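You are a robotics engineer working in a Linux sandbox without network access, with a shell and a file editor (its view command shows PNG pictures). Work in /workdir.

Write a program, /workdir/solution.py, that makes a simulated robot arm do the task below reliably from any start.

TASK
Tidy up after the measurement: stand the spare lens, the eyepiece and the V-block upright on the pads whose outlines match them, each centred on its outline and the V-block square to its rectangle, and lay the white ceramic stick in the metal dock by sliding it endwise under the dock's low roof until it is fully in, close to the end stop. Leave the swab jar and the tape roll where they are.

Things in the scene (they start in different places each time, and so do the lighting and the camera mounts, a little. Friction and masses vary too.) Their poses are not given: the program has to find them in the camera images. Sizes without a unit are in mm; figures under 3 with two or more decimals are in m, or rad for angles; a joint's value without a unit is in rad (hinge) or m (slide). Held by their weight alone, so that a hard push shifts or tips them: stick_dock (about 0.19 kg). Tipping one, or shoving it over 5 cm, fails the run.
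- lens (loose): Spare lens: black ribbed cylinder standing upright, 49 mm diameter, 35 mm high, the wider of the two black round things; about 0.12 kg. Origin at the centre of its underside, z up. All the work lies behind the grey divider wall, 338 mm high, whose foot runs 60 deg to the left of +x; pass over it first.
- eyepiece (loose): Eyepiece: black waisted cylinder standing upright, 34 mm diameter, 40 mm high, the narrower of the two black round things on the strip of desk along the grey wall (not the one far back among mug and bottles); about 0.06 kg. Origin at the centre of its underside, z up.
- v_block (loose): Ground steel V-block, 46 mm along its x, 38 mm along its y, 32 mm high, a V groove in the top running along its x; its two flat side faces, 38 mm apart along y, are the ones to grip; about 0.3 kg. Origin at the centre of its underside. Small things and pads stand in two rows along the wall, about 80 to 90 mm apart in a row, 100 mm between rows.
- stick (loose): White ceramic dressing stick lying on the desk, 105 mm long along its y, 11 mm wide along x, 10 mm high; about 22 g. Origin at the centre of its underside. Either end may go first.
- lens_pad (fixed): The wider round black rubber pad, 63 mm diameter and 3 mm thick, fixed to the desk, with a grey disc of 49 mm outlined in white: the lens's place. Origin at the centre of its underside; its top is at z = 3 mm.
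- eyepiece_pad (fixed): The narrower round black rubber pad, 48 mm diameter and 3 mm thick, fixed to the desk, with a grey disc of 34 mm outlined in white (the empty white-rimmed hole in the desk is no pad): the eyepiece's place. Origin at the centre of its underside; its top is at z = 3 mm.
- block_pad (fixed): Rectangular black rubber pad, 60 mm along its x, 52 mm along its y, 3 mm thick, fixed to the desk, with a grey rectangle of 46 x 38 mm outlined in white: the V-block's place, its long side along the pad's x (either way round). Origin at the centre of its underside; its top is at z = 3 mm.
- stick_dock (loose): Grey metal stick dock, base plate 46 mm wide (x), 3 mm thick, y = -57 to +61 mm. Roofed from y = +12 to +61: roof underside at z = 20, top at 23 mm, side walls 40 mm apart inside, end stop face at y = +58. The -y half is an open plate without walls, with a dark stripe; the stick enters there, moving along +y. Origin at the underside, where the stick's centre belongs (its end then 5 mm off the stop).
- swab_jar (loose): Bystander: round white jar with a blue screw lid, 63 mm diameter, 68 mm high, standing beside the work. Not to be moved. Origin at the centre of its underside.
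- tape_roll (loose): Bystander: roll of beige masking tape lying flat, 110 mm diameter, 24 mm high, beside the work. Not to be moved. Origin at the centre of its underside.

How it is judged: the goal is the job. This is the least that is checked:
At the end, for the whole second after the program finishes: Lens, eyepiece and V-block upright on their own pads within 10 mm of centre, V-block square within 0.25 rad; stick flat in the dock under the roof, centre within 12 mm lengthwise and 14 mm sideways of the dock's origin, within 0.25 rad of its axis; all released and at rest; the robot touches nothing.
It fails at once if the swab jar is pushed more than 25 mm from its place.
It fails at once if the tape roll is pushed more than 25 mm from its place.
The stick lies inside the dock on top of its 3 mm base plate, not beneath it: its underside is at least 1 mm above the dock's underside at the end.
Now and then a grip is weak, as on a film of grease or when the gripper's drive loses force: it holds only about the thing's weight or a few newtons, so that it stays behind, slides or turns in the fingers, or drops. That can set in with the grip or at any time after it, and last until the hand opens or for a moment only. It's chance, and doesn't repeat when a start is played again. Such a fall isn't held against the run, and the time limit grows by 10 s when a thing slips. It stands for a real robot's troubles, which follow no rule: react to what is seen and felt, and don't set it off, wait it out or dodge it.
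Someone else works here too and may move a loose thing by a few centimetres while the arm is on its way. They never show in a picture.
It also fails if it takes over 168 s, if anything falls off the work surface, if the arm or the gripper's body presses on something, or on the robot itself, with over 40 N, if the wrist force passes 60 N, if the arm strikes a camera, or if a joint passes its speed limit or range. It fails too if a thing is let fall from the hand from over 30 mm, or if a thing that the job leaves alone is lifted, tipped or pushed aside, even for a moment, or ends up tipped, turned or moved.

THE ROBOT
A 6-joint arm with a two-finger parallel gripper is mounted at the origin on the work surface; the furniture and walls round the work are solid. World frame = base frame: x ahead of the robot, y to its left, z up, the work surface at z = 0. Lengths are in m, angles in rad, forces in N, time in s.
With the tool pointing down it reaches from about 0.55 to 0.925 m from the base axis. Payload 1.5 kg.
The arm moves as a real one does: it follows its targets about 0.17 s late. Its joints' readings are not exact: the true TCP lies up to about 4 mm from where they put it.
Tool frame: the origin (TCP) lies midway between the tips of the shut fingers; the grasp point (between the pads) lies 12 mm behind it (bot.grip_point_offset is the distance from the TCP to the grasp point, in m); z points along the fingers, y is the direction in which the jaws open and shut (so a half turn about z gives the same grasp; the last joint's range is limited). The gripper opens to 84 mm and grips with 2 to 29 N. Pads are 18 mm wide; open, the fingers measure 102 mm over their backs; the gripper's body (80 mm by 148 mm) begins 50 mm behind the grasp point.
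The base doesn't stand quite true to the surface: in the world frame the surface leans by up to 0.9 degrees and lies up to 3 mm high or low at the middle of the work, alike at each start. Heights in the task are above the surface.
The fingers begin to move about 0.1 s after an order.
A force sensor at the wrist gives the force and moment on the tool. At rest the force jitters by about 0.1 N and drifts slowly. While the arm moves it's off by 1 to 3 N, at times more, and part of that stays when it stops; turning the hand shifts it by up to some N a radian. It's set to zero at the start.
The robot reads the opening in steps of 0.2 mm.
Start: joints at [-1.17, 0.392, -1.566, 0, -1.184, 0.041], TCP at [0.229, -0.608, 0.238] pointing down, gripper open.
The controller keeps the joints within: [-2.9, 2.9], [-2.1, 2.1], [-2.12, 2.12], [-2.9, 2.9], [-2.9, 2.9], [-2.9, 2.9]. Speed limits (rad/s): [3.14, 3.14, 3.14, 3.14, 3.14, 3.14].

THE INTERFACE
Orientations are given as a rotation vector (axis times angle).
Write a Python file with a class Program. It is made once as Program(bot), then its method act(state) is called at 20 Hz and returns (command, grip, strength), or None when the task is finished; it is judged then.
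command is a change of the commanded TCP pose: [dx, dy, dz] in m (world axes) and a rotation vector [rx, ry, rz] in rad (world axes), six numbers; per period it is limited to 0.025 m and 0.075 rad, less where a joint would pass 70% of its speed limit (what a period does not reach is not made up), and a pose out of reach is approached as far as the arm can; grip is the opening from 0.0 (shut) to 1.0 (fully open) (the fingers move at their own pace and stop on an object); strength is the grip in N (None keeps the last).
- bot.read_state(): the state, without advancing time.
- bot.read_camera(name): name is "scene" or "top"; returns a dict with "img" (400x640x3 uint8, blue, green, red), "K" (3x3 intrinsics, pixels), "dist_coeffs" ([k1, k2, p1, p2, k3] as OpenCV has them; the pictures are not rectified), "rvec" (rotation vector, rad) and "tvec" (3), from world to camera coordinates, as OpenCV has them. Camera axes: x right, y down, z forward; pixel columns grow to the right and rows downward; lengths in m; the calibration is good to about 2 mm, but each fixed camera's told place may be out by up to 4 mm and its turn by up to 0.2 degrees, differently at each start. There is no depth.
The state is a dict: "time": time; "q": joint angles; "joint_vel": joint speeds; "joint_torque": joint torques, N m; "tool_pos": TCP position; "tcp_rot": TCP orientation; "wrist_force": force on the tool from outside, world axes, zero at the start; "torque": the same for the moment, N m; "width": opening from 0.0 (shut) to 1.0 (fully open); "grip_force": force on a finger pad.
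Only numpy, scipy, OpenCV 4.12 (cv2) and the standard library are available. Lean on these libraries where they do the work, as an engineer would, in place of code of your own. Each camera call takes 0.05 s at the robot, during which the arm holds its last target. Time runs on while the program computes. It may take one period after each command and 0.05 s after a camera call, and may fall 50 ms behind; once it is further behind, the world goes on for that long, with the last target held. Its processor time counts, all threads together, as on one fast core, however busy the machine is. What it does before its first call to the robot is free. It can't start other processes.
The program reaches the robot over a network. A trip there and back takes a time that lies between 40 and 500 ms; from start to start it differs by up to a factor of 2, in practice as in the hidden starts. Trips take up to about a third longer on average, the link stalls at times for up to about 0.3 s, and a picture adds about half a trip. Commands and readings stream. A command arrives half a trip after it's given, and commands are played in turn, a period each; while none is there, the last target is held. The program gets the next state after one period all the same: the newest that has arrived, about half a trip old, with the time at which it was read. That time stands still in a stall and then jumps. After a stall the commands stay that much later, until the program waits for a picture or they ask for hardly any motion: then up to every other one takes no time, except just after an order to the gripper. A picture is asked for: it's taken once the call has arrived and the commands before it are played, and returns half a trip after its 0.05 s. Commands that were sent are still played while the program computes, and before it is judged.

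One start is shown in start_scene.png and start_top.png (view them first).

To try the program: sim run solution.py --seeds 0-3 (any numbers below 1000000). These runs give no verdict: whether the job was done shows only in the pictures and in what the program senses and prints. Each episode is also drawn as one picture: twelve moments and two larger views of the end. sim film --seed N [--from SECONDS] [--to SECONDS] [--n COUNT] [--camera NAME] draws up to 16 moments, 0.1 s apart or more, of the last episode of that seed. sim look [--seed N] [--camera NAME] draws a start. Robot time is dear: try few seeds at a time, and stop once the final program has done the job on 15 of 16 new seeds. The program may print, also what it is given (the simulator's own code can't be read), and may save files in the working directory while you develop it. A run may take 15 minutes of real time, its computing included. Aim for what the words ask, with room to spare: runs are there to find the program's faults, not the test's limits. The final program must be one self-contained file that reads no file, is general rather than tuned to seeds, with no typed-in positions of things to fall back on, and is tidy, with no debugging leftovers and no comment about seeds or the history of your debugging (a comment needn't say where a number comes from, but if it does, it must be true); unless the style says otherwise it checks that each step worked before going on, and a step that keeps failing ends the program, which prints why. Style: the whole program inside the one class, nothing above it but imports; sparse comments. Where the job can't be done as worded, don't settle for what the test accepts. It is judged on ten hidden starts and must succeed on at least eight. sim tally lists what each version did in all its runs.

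View /workdir/start_scene.png

View /workdir/start_top.png

```bash
cd /workdir; ls -la; sim --help; sim run --help; sim look --help; sim film --help; nproc; python3 -c "import cv2,scipy,numpy;print(cv2.__version__,scipy.__version__,numpy.__version__)"
```

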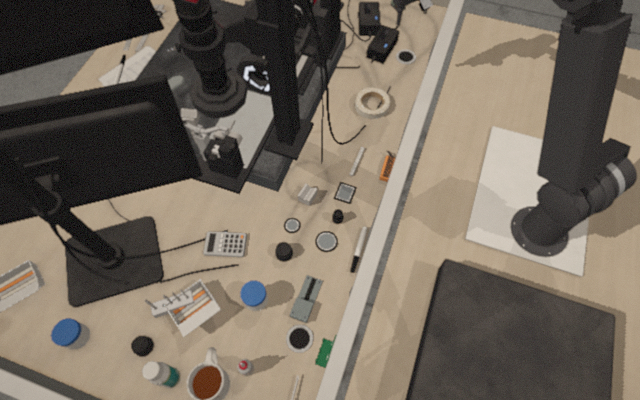

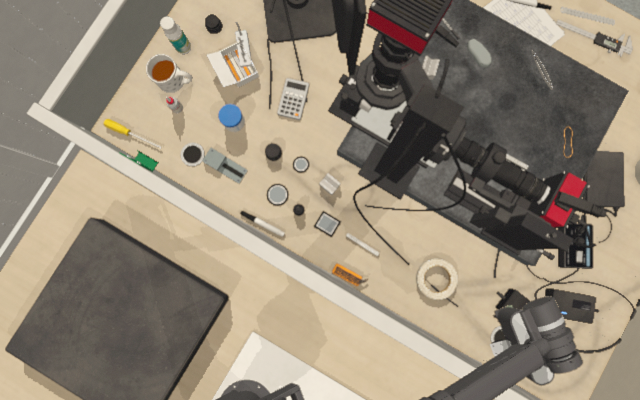

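```text
total 828
drwxr-xr-x  3 agent agent   4096 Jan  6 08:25 .
drwxr-xr-x 23 root  root    4096 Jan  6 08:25 ..
drwxr-xr-x  2 agent agent   4096 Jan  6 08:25 pics
-rw-r--r--  1 agent agent 451484 Jan  1  1970 start_scene.png
-rw-r--r--  1 agent agent 380708 Jan  1  1970 start_top.png
usage: sim [-h] {run,look,film,tally} ...

positional arguments:
  {run,look,film,tally}

options:
  -h, --help            show this help message and exit
usage: sim run [-h] [--seeds SEEDS] [--film] program

positional arguments:
  program

options:
  -h, --help     show this help message and exit
  --seeds SEEDS
  --film
usage: sim look [-h] [--seed SEED] [--camera CAMERA]

options:
  -h, --help       show this help message and exit
  --seed SEED
  --camera CAMERA
usage: sim film [-h] [--seed SEED] [--from START] [--to STOP] [--n N]
                [--camera CAMERA]

options:
  -h, --help       show this help message and exit
  --seed SEED
  --from START
  --to STOP
  --n N
  --camera CAMERA
4
4.12.0 1.16.1 2.3.5
```

```bash
cd /workdir; mkdir -p data; cat > cap.py <<'E'
import numpy as np, pickle, time, os
class Program:
    def __init__(self, bot):
        self.bot=bot
        s=bot.read_state()
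        d={'state':s}
        for n in ('scene','top'):
            d[n]=[bot.read_camera(n) for _ in range(3)]
        print(s, bot.grip_point_offset, [a for a in dir(bot) if not a.startswith('_')])
        print(bot.read_state()['time'])
        for n in ('scene','top'):
            print({k:v for k,v in d[n][0].items() if k!='img'})
        i=len(os.listdir('data'))
        pickle.dump(d,open('data/c%03d.pkl'%i,'wb'))
    def act(self,s): return None
E
time sim run cap.py --seeds 0-1; ls data pics; sim look --seed 2 --camera top; sim tally
```

```text
seed 0: ran (3.53 s)
  peaks (forces smoothed over 0.04 s; joint_speed as a share of its limit): {'wrist_N': 0.01, 'joint_speed': 0.0}
  printed:
    {'time': 0.0, 'q': array([-1.17019620e+00,  3.92106344e-01, -1.56595462e+00,  1.28051655e-04,
           -1.18410243e+00,  4.07770972e-02]), 'joint_vel': array([ 0.00087393, -0.00049034, -0.00099844, -0.0008529 , -0.00123121,
           -0.000383  ]), 'joint_torque': array([-1.92715673e-01, -2.48284621e+01,  1.22699949e+01, -3.82742071e-01,
            8.56618174e-03,  1.67743858e-03]), 'tool_pos': array([ 0.22885582, -0.60830867,  0.23814426]), 'tcp_rot': array([-2.58271993e+00,  1.78790753e+00,  6.57557718e-04]), 'wrist_force': array([0., 0., 0.]), 'torque': array([-7.57930361e-05, -1.06643223e-03,  6.45095948e-04]), 'grip_force': 0.0, 'width': 0.999715909090909} 0.0115 ['MotionError', 'grip_point_offset', 'read_camera', 'read_state']
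    2.125
    {'K': array([[452.0116158 ,   0.        , 314.60323348],
           [  0.        , 452.0116158 , 193.51529703],
           [  0.        ,   0.        ,   1.        ]]), 'dist_coeffs': array([0.04302226, 0.        , 0.        , 0.        , 0.        ]), 'rvec': array([ 0.33319751,  2.9870976 , -0.7529995 ]), 'tvec': array([0.58751029, 0.10261613, 1.26095448])}
    {'K': array([[490.44933291,   0.        , 333.16641651],
           [  0.        , 490.44933291, 199.98370029],
           [  0.        ,   0.        ,   1.        ]]), 'dist_coeffs': array([-0.01356923,  0.        ,  0.        ,  0.        ,  0.        ]), 'rvec': array([ 2.16379267, -2.15603962,  0.10979104]), 'tvec': array([-0.20173447,  0.58249698,  1.2877804 ])}
seed 1: ran (3.55 s)
  peaks (forces smoothed over 0.04 s; joint_speed as a share of its limit): {'wrist_N': 0.01, 'joint_speed': 0.0}
  printed:
    {'time': 0.0, 'q': array([-1.17018556e+00,  3.92116089e-01, -1.56596945e+00,  1.17467706e-04,
           -1.18409942e+00,  4.08052220e-02]), 'joint_vel': array([-0.00040527,  0.00041141, -0.0007256 , -0.00016   ,  0.00232842,
            0.00123106]), 'joint_torque': array([-1.91758589e-01, -2.48342496e+01,  1.22721793e+01, -3.82086632e-01,
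            1.34432705e-02,  4.02203345e-03]), 'tool_pos': array([ 0.22885733, -0.60830172,  0.23813154]), 'tcp_rot': array([-2.58270518e+00,  1.78792311e+00,  6.94425635e-04]), 'wrist_force': array([0., 0., 0.]), 'torque': array([0.01236056, 0.0082399 , 0.00465759]), 'grip_force': 0.0, 'width': 0.999715909090909} 0.0115 ['MotionError', 'grip_point_offset', 'read_camera', 'read_state']
    2.15
    {'K': array([[452.0116158 ,   0.        , 314.60323348],
           [  0.        , 452.0116158 , 193.51529703],
           [  0.        ,   0.        ,   1.        ]]), 'dist_coeffs': array([0.04302226, 0.        , 0.        , 0.        , 0.        ]), 'rvec': array([ 0.24124636,  3.00924593, -0.73513558]), 'tvec': array([0.62068844, 0.10326671, 1.26303564])}
    {'K': array([[490.44933291,   0.        , 333.16641651],
           [  0.        , 490.44933291, 199.98370029],
           [  0.        ,   0.        ,   1.        ]]), 'dist_coeffs': array([-0.01356923,  0.        ,  0.        ,  0.        ,  0.        ]), 'rvec': array([ 2.15410729, -2.19662844,  0.08924788]), 'tvec': array([-0.20854132,  0.55724156,  1.2973981 ])}
2 run
data:
c000.pkl
c001.pkl

pics:
picture: /workdir/pics/look_1.png
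version 1, cap.py: 2 runs, on seeds 0-1; peak wrist force 0 N, highest fall 0 mm, largest shift of a thing to be left alone 0 mm
The program as it stands hasn't run.

real	0m8.526s
user	0m0.031s
sys	0m0.000s
```

```bash
cd /workdir; sim run cap.py --seeds 2-11 | grep -A0 -E "^seed|^    [0-9]"; cat > rect.py <<'E'
import numpy as np, cv2, pickle, glob
# wall frame: u along wall (60deg), v normal away from the robot
a=np.radians(60); U=np.array([np.cos(a),np.sin(a)]); V=np.array([np.sin(a),-np.cos(a)])
def load(i): return pickle.load(open('data/c%03d.pkl'%i,'rb'))
def ortho(cams,u0,u1,v0,v1,res,z=0):
    c=cams[0]; img=np.mean([k['img'].astype(np.float32) for k in cams],0)
    uu,vv=np.meshgrid(np.arange(u1,u0,-res),np.arange(v1,v0,-res))
    P=np.dstack([uu*U[0]+vv*V[0],uu*U[1]+vv*V[1],uu*0+z]).reshape(-1,3)
    p=cv2.projectPoints(P,c['rvec'],c['tvec'],c['K'],c['dist_coeffs'])[0].reshape(uu.shape+(2,)).astype(np.float32)
    return np.clip(cv2.remap(img,p[...,0],p[...,1],cv2.INTER_CUBIC),0,255).astype(np.uint8)
if __name__=='__main__':
    d=load(0)
    for n in('scene','top'):
        c=d[n][0];R=cv2.Rodrigues(c['rvec'])[0];print(n,-R.T@c['tvec'])
    cv2.imwrite('o.png',np.vstack([ortho(d[n],-.2,1.1,.2,.9,.001) for n in('scene','top')]))
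E
python3 rect.py
```

View /workdir/o.png

```text
seed 2: ran (3.21 s)
--
    1.8083
--
seed 3: ran (3.29 s)
--
    1.9
--
seed 4: ran (3.21 s)
--
    1.825
--
seed 5: ran (2.95 s)
--
    1.5667
--
seed 6: ran (3.03 s)
--
    1.65
--
seed 7: ran (3.59 s)
--
    2.175
--
seed 8: ran (3.98 s)
--
    2.5583
--
seed 9: ran (3.75 s)
--
    2.3333
--
seed 10: ran (3.48 s)
--
    2.075
--
seed 11: ran (3.23 s)
--
    1.8417
scene [0.68670698 0.3864371  1.17058834]
top [ 0.43947887 -0.22364112  1.33943736]
```

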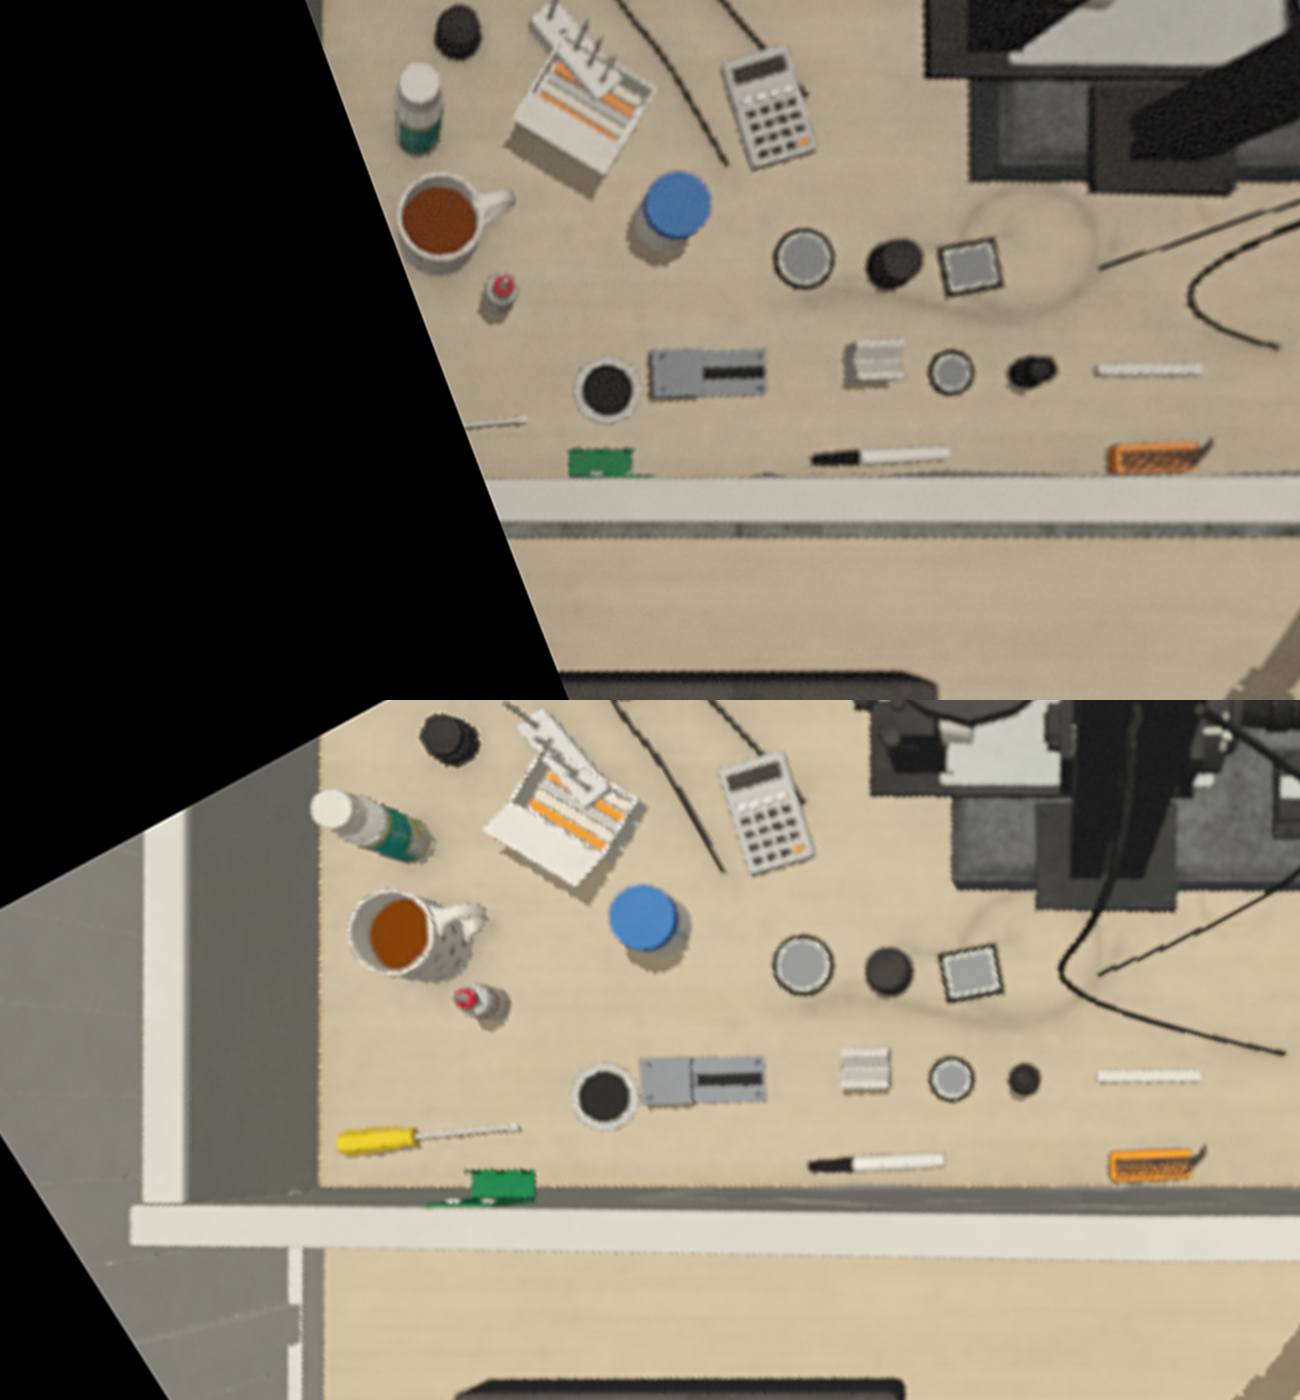

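```bash
cd /workdir; cat > v.py <<'E'
from rect import *
for k in range(2):
  rows=[]
  for i in range(6*k,6*k+6):
    d=load(i); rows.append(np.hstack([ortho(d[n],-.36,.54,.42,.75,.001) for n in('scene','top')]))
  cv2.imwrite('o%d.png'%k,np.vstack(rows))
d=load(0)
cv2.imwrite('o.png',np.vstack([ortho(d[n],-.9,.9,.1,1.1,.0013) for n in('scene','top')]))
E
python3 v.py
```

View /workdir/o0.png

View /workdir/o1.png

View /workdir/o.png

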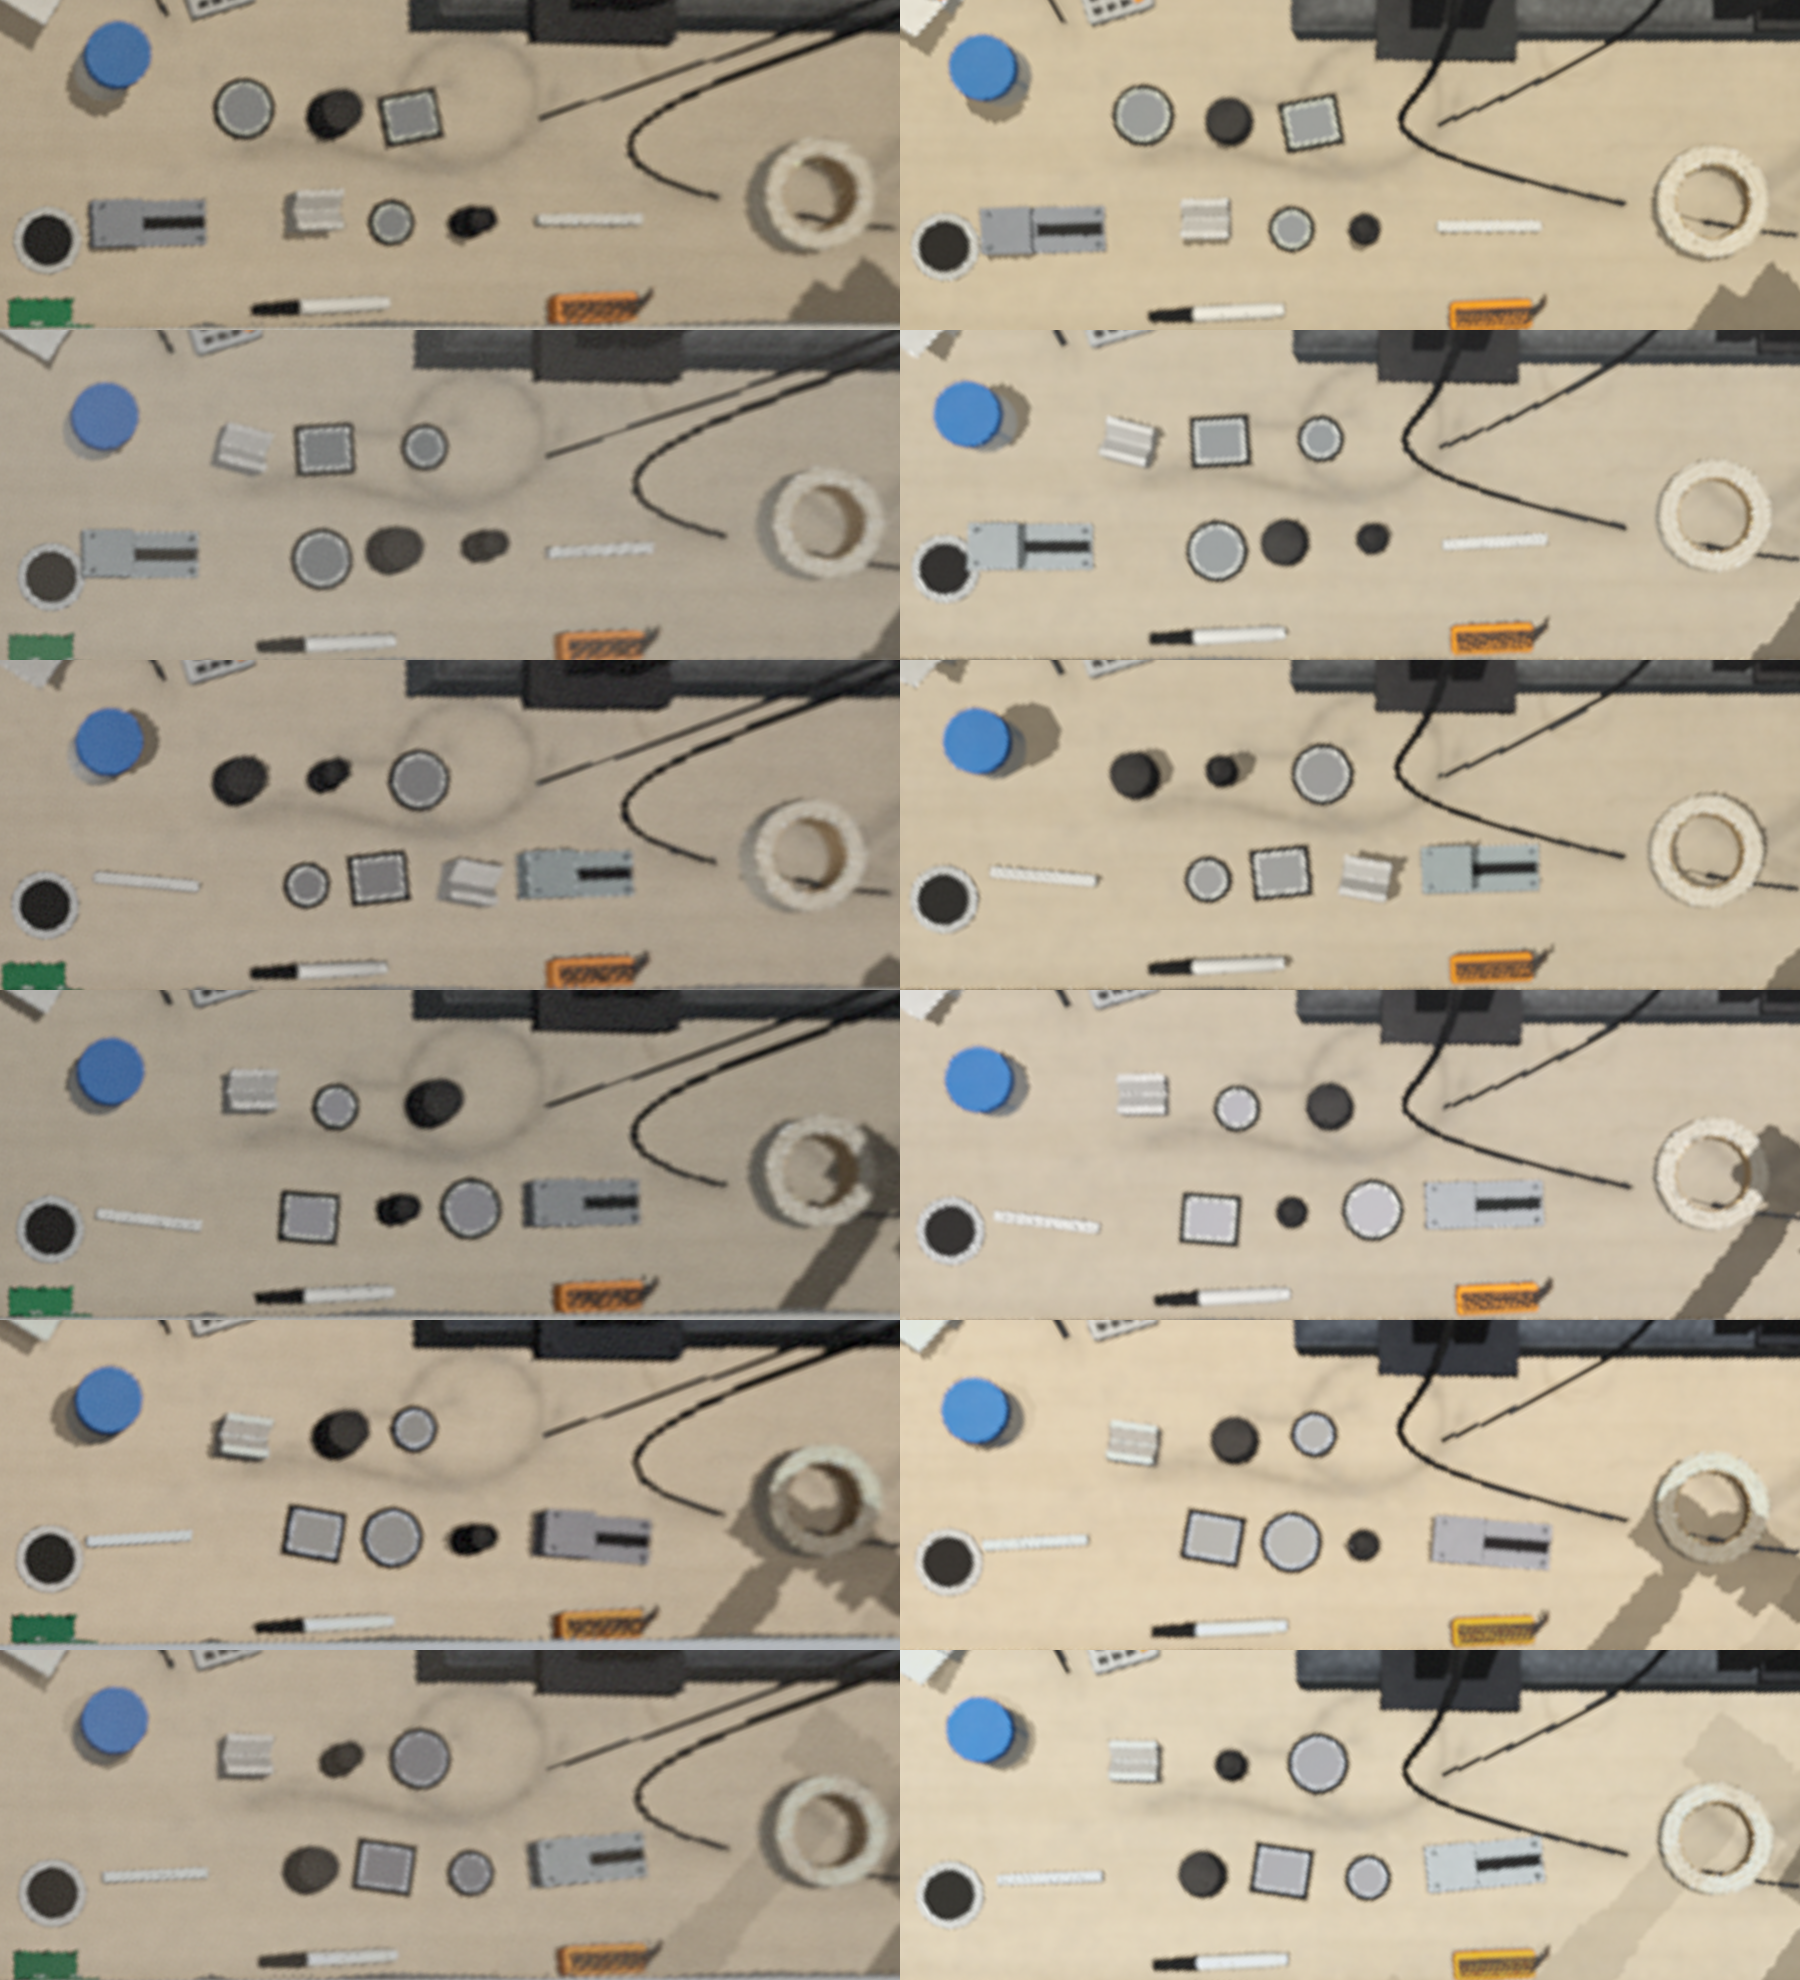

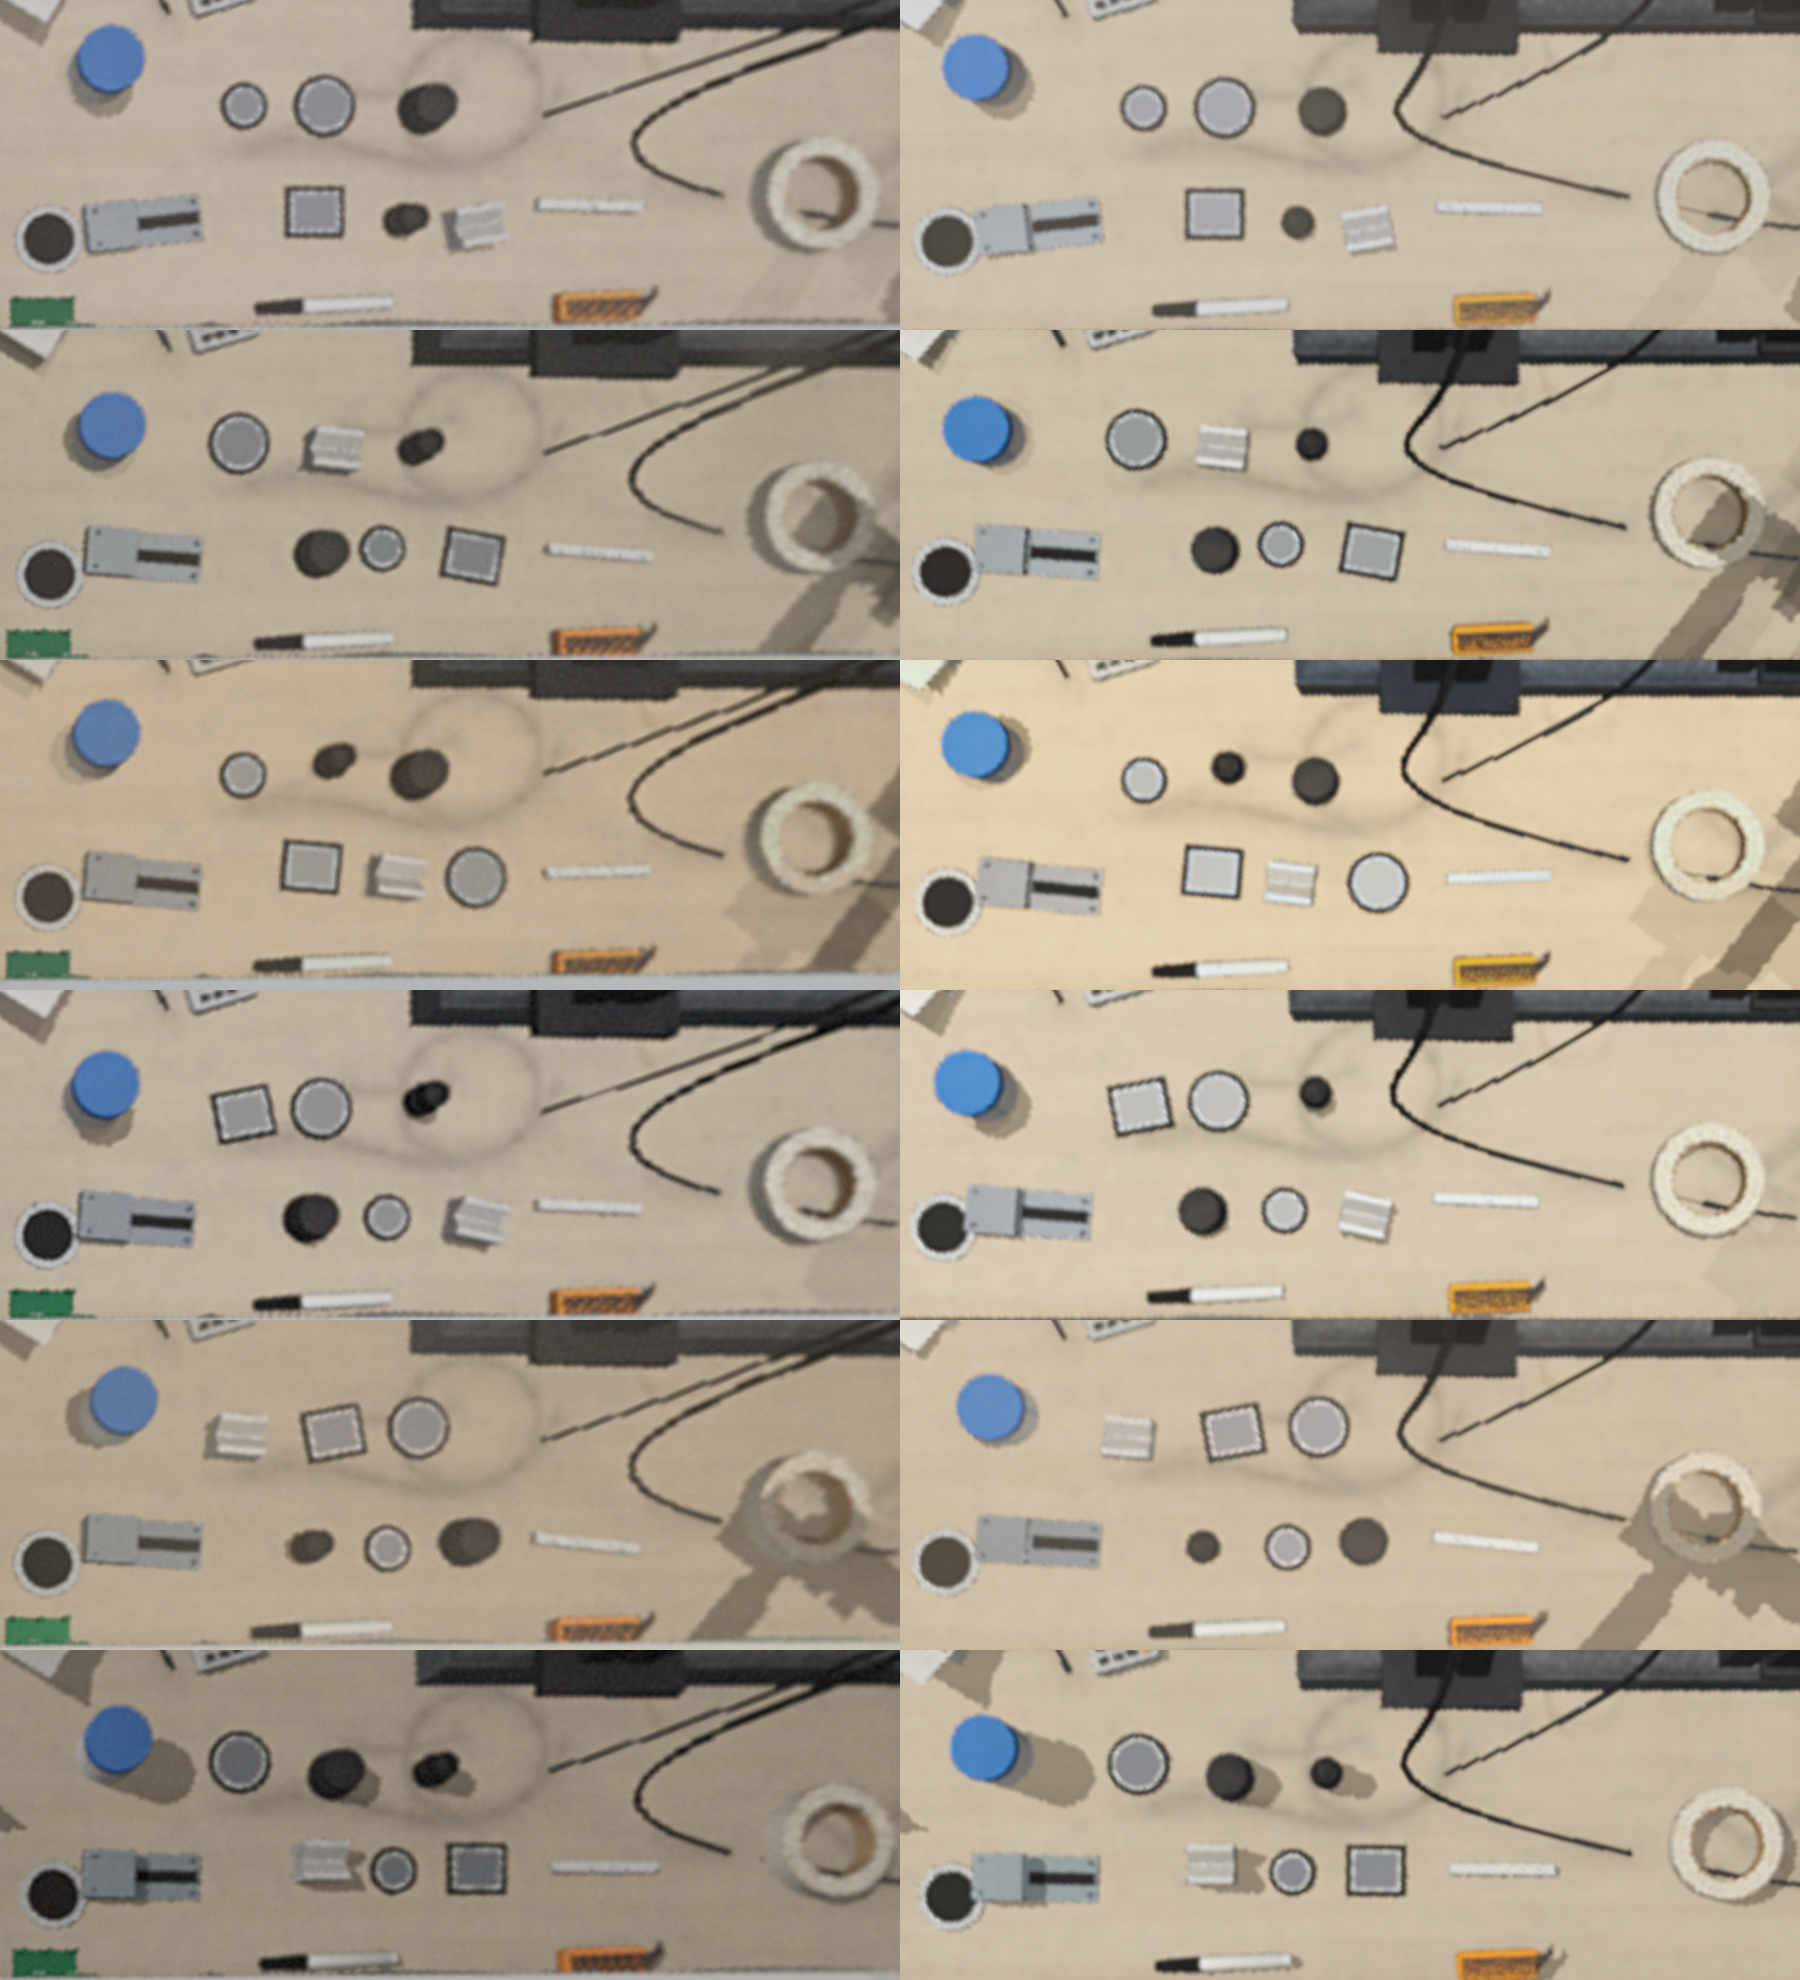

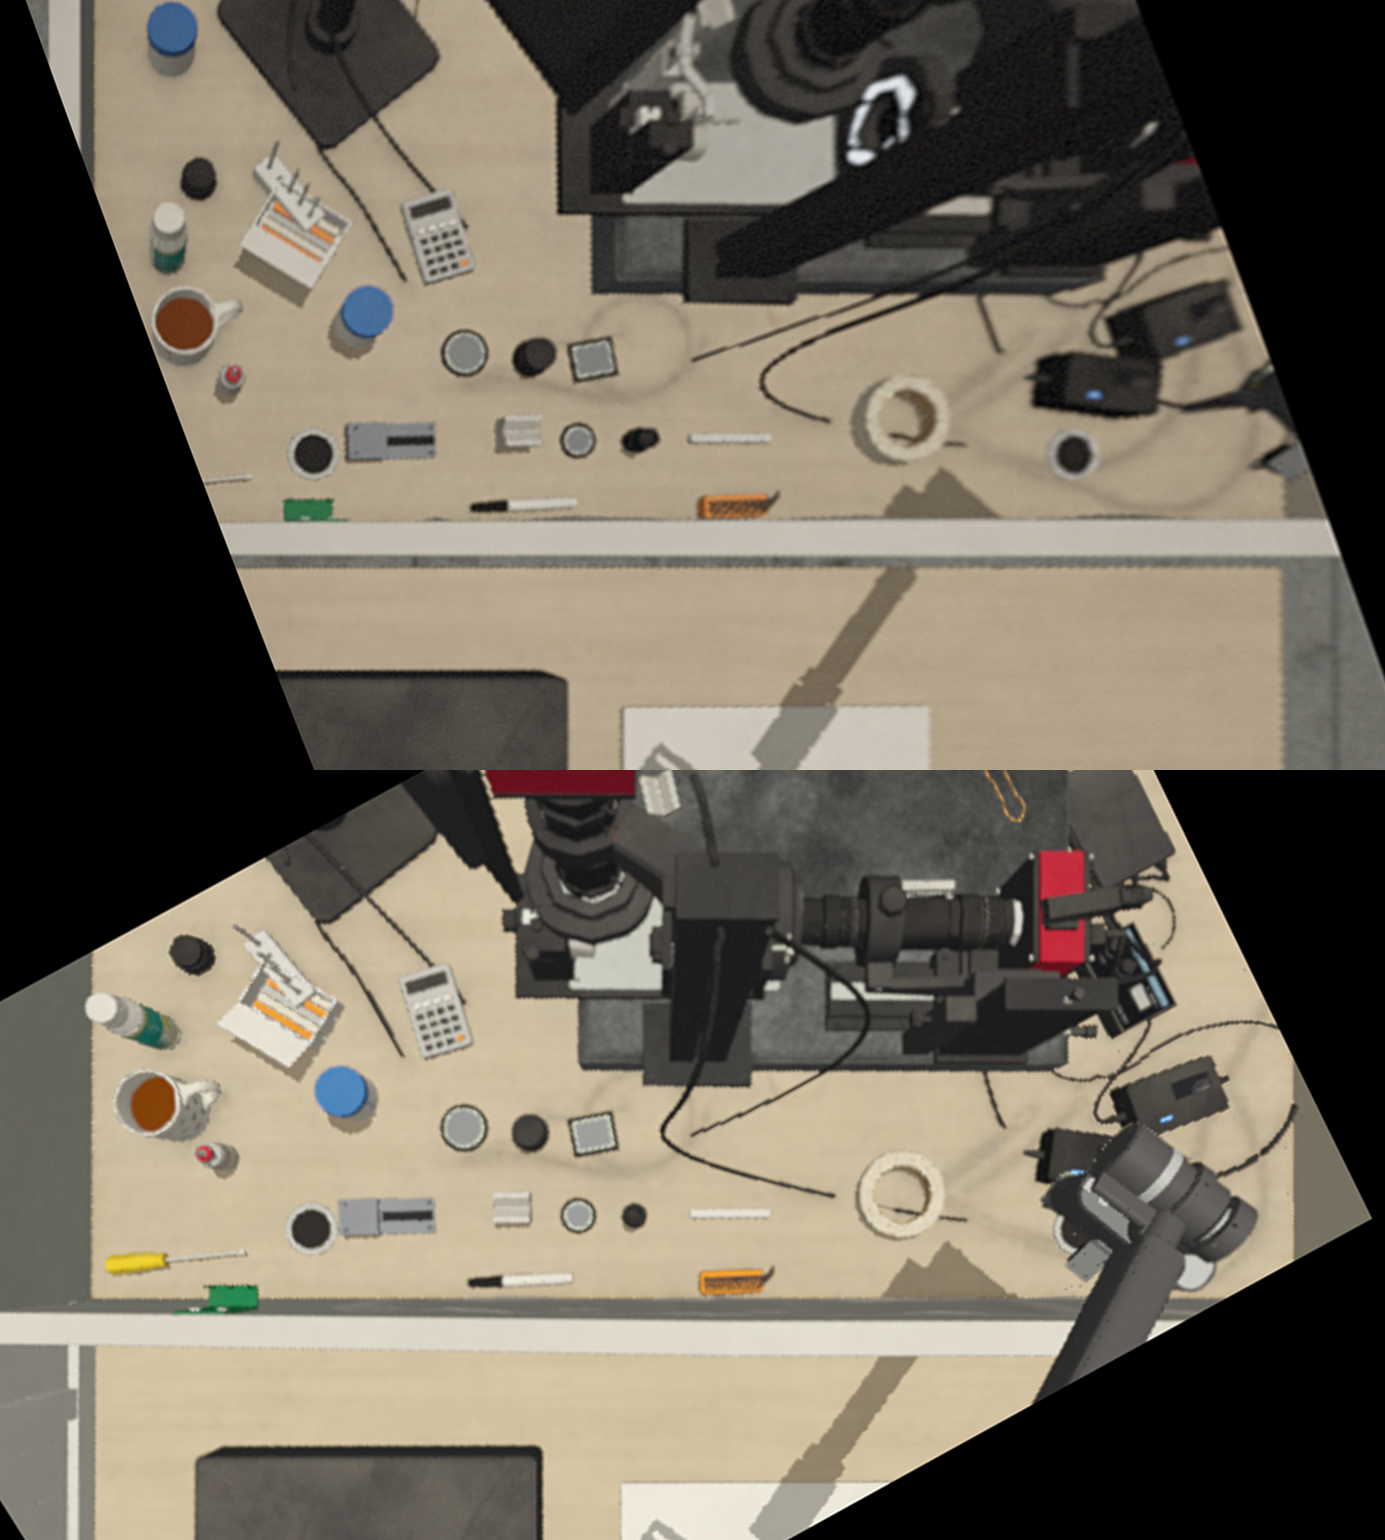

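```bash
cd /workdir; cat > v2.py <<'E'
from rect import *
d=load(0)
out=[]
for n,(x0,y0) in (('scene',(240,0)),('top',(290,50))):
    im=np.mean([k['img'] for k in d[n]],0).astype(np.uint8)
    im=cv2.resize(im[y0:y0+260,x0:x0+200],None,fx=4.5,fy=4.5,interpolation=cv2.INTER_CUBIC)
    out.append(im)
cv2.imwrite('o.png',np.hstack(out))
out=[]
for z in (0.05,.1,.15,.2,.25,.3,.35,.4):
    a,b=[ortho(d[n],-.3,.2,.45,.85,.001,z) for n in('scene','top')]
    g=np.dstack([a[...,1],a[...,1],b[...,1]]).copy(); cv2.putText(g,str(z),(10,30),0,1,(0,255,0),2); out.append(g)
cv2.imwrite('o1.png',np.vstack([np.hstack(out[:4]),np.hstack(out[4:])]))
E
python3 v2.py
```

View /workdir/o.png

View /workdir/o1.png

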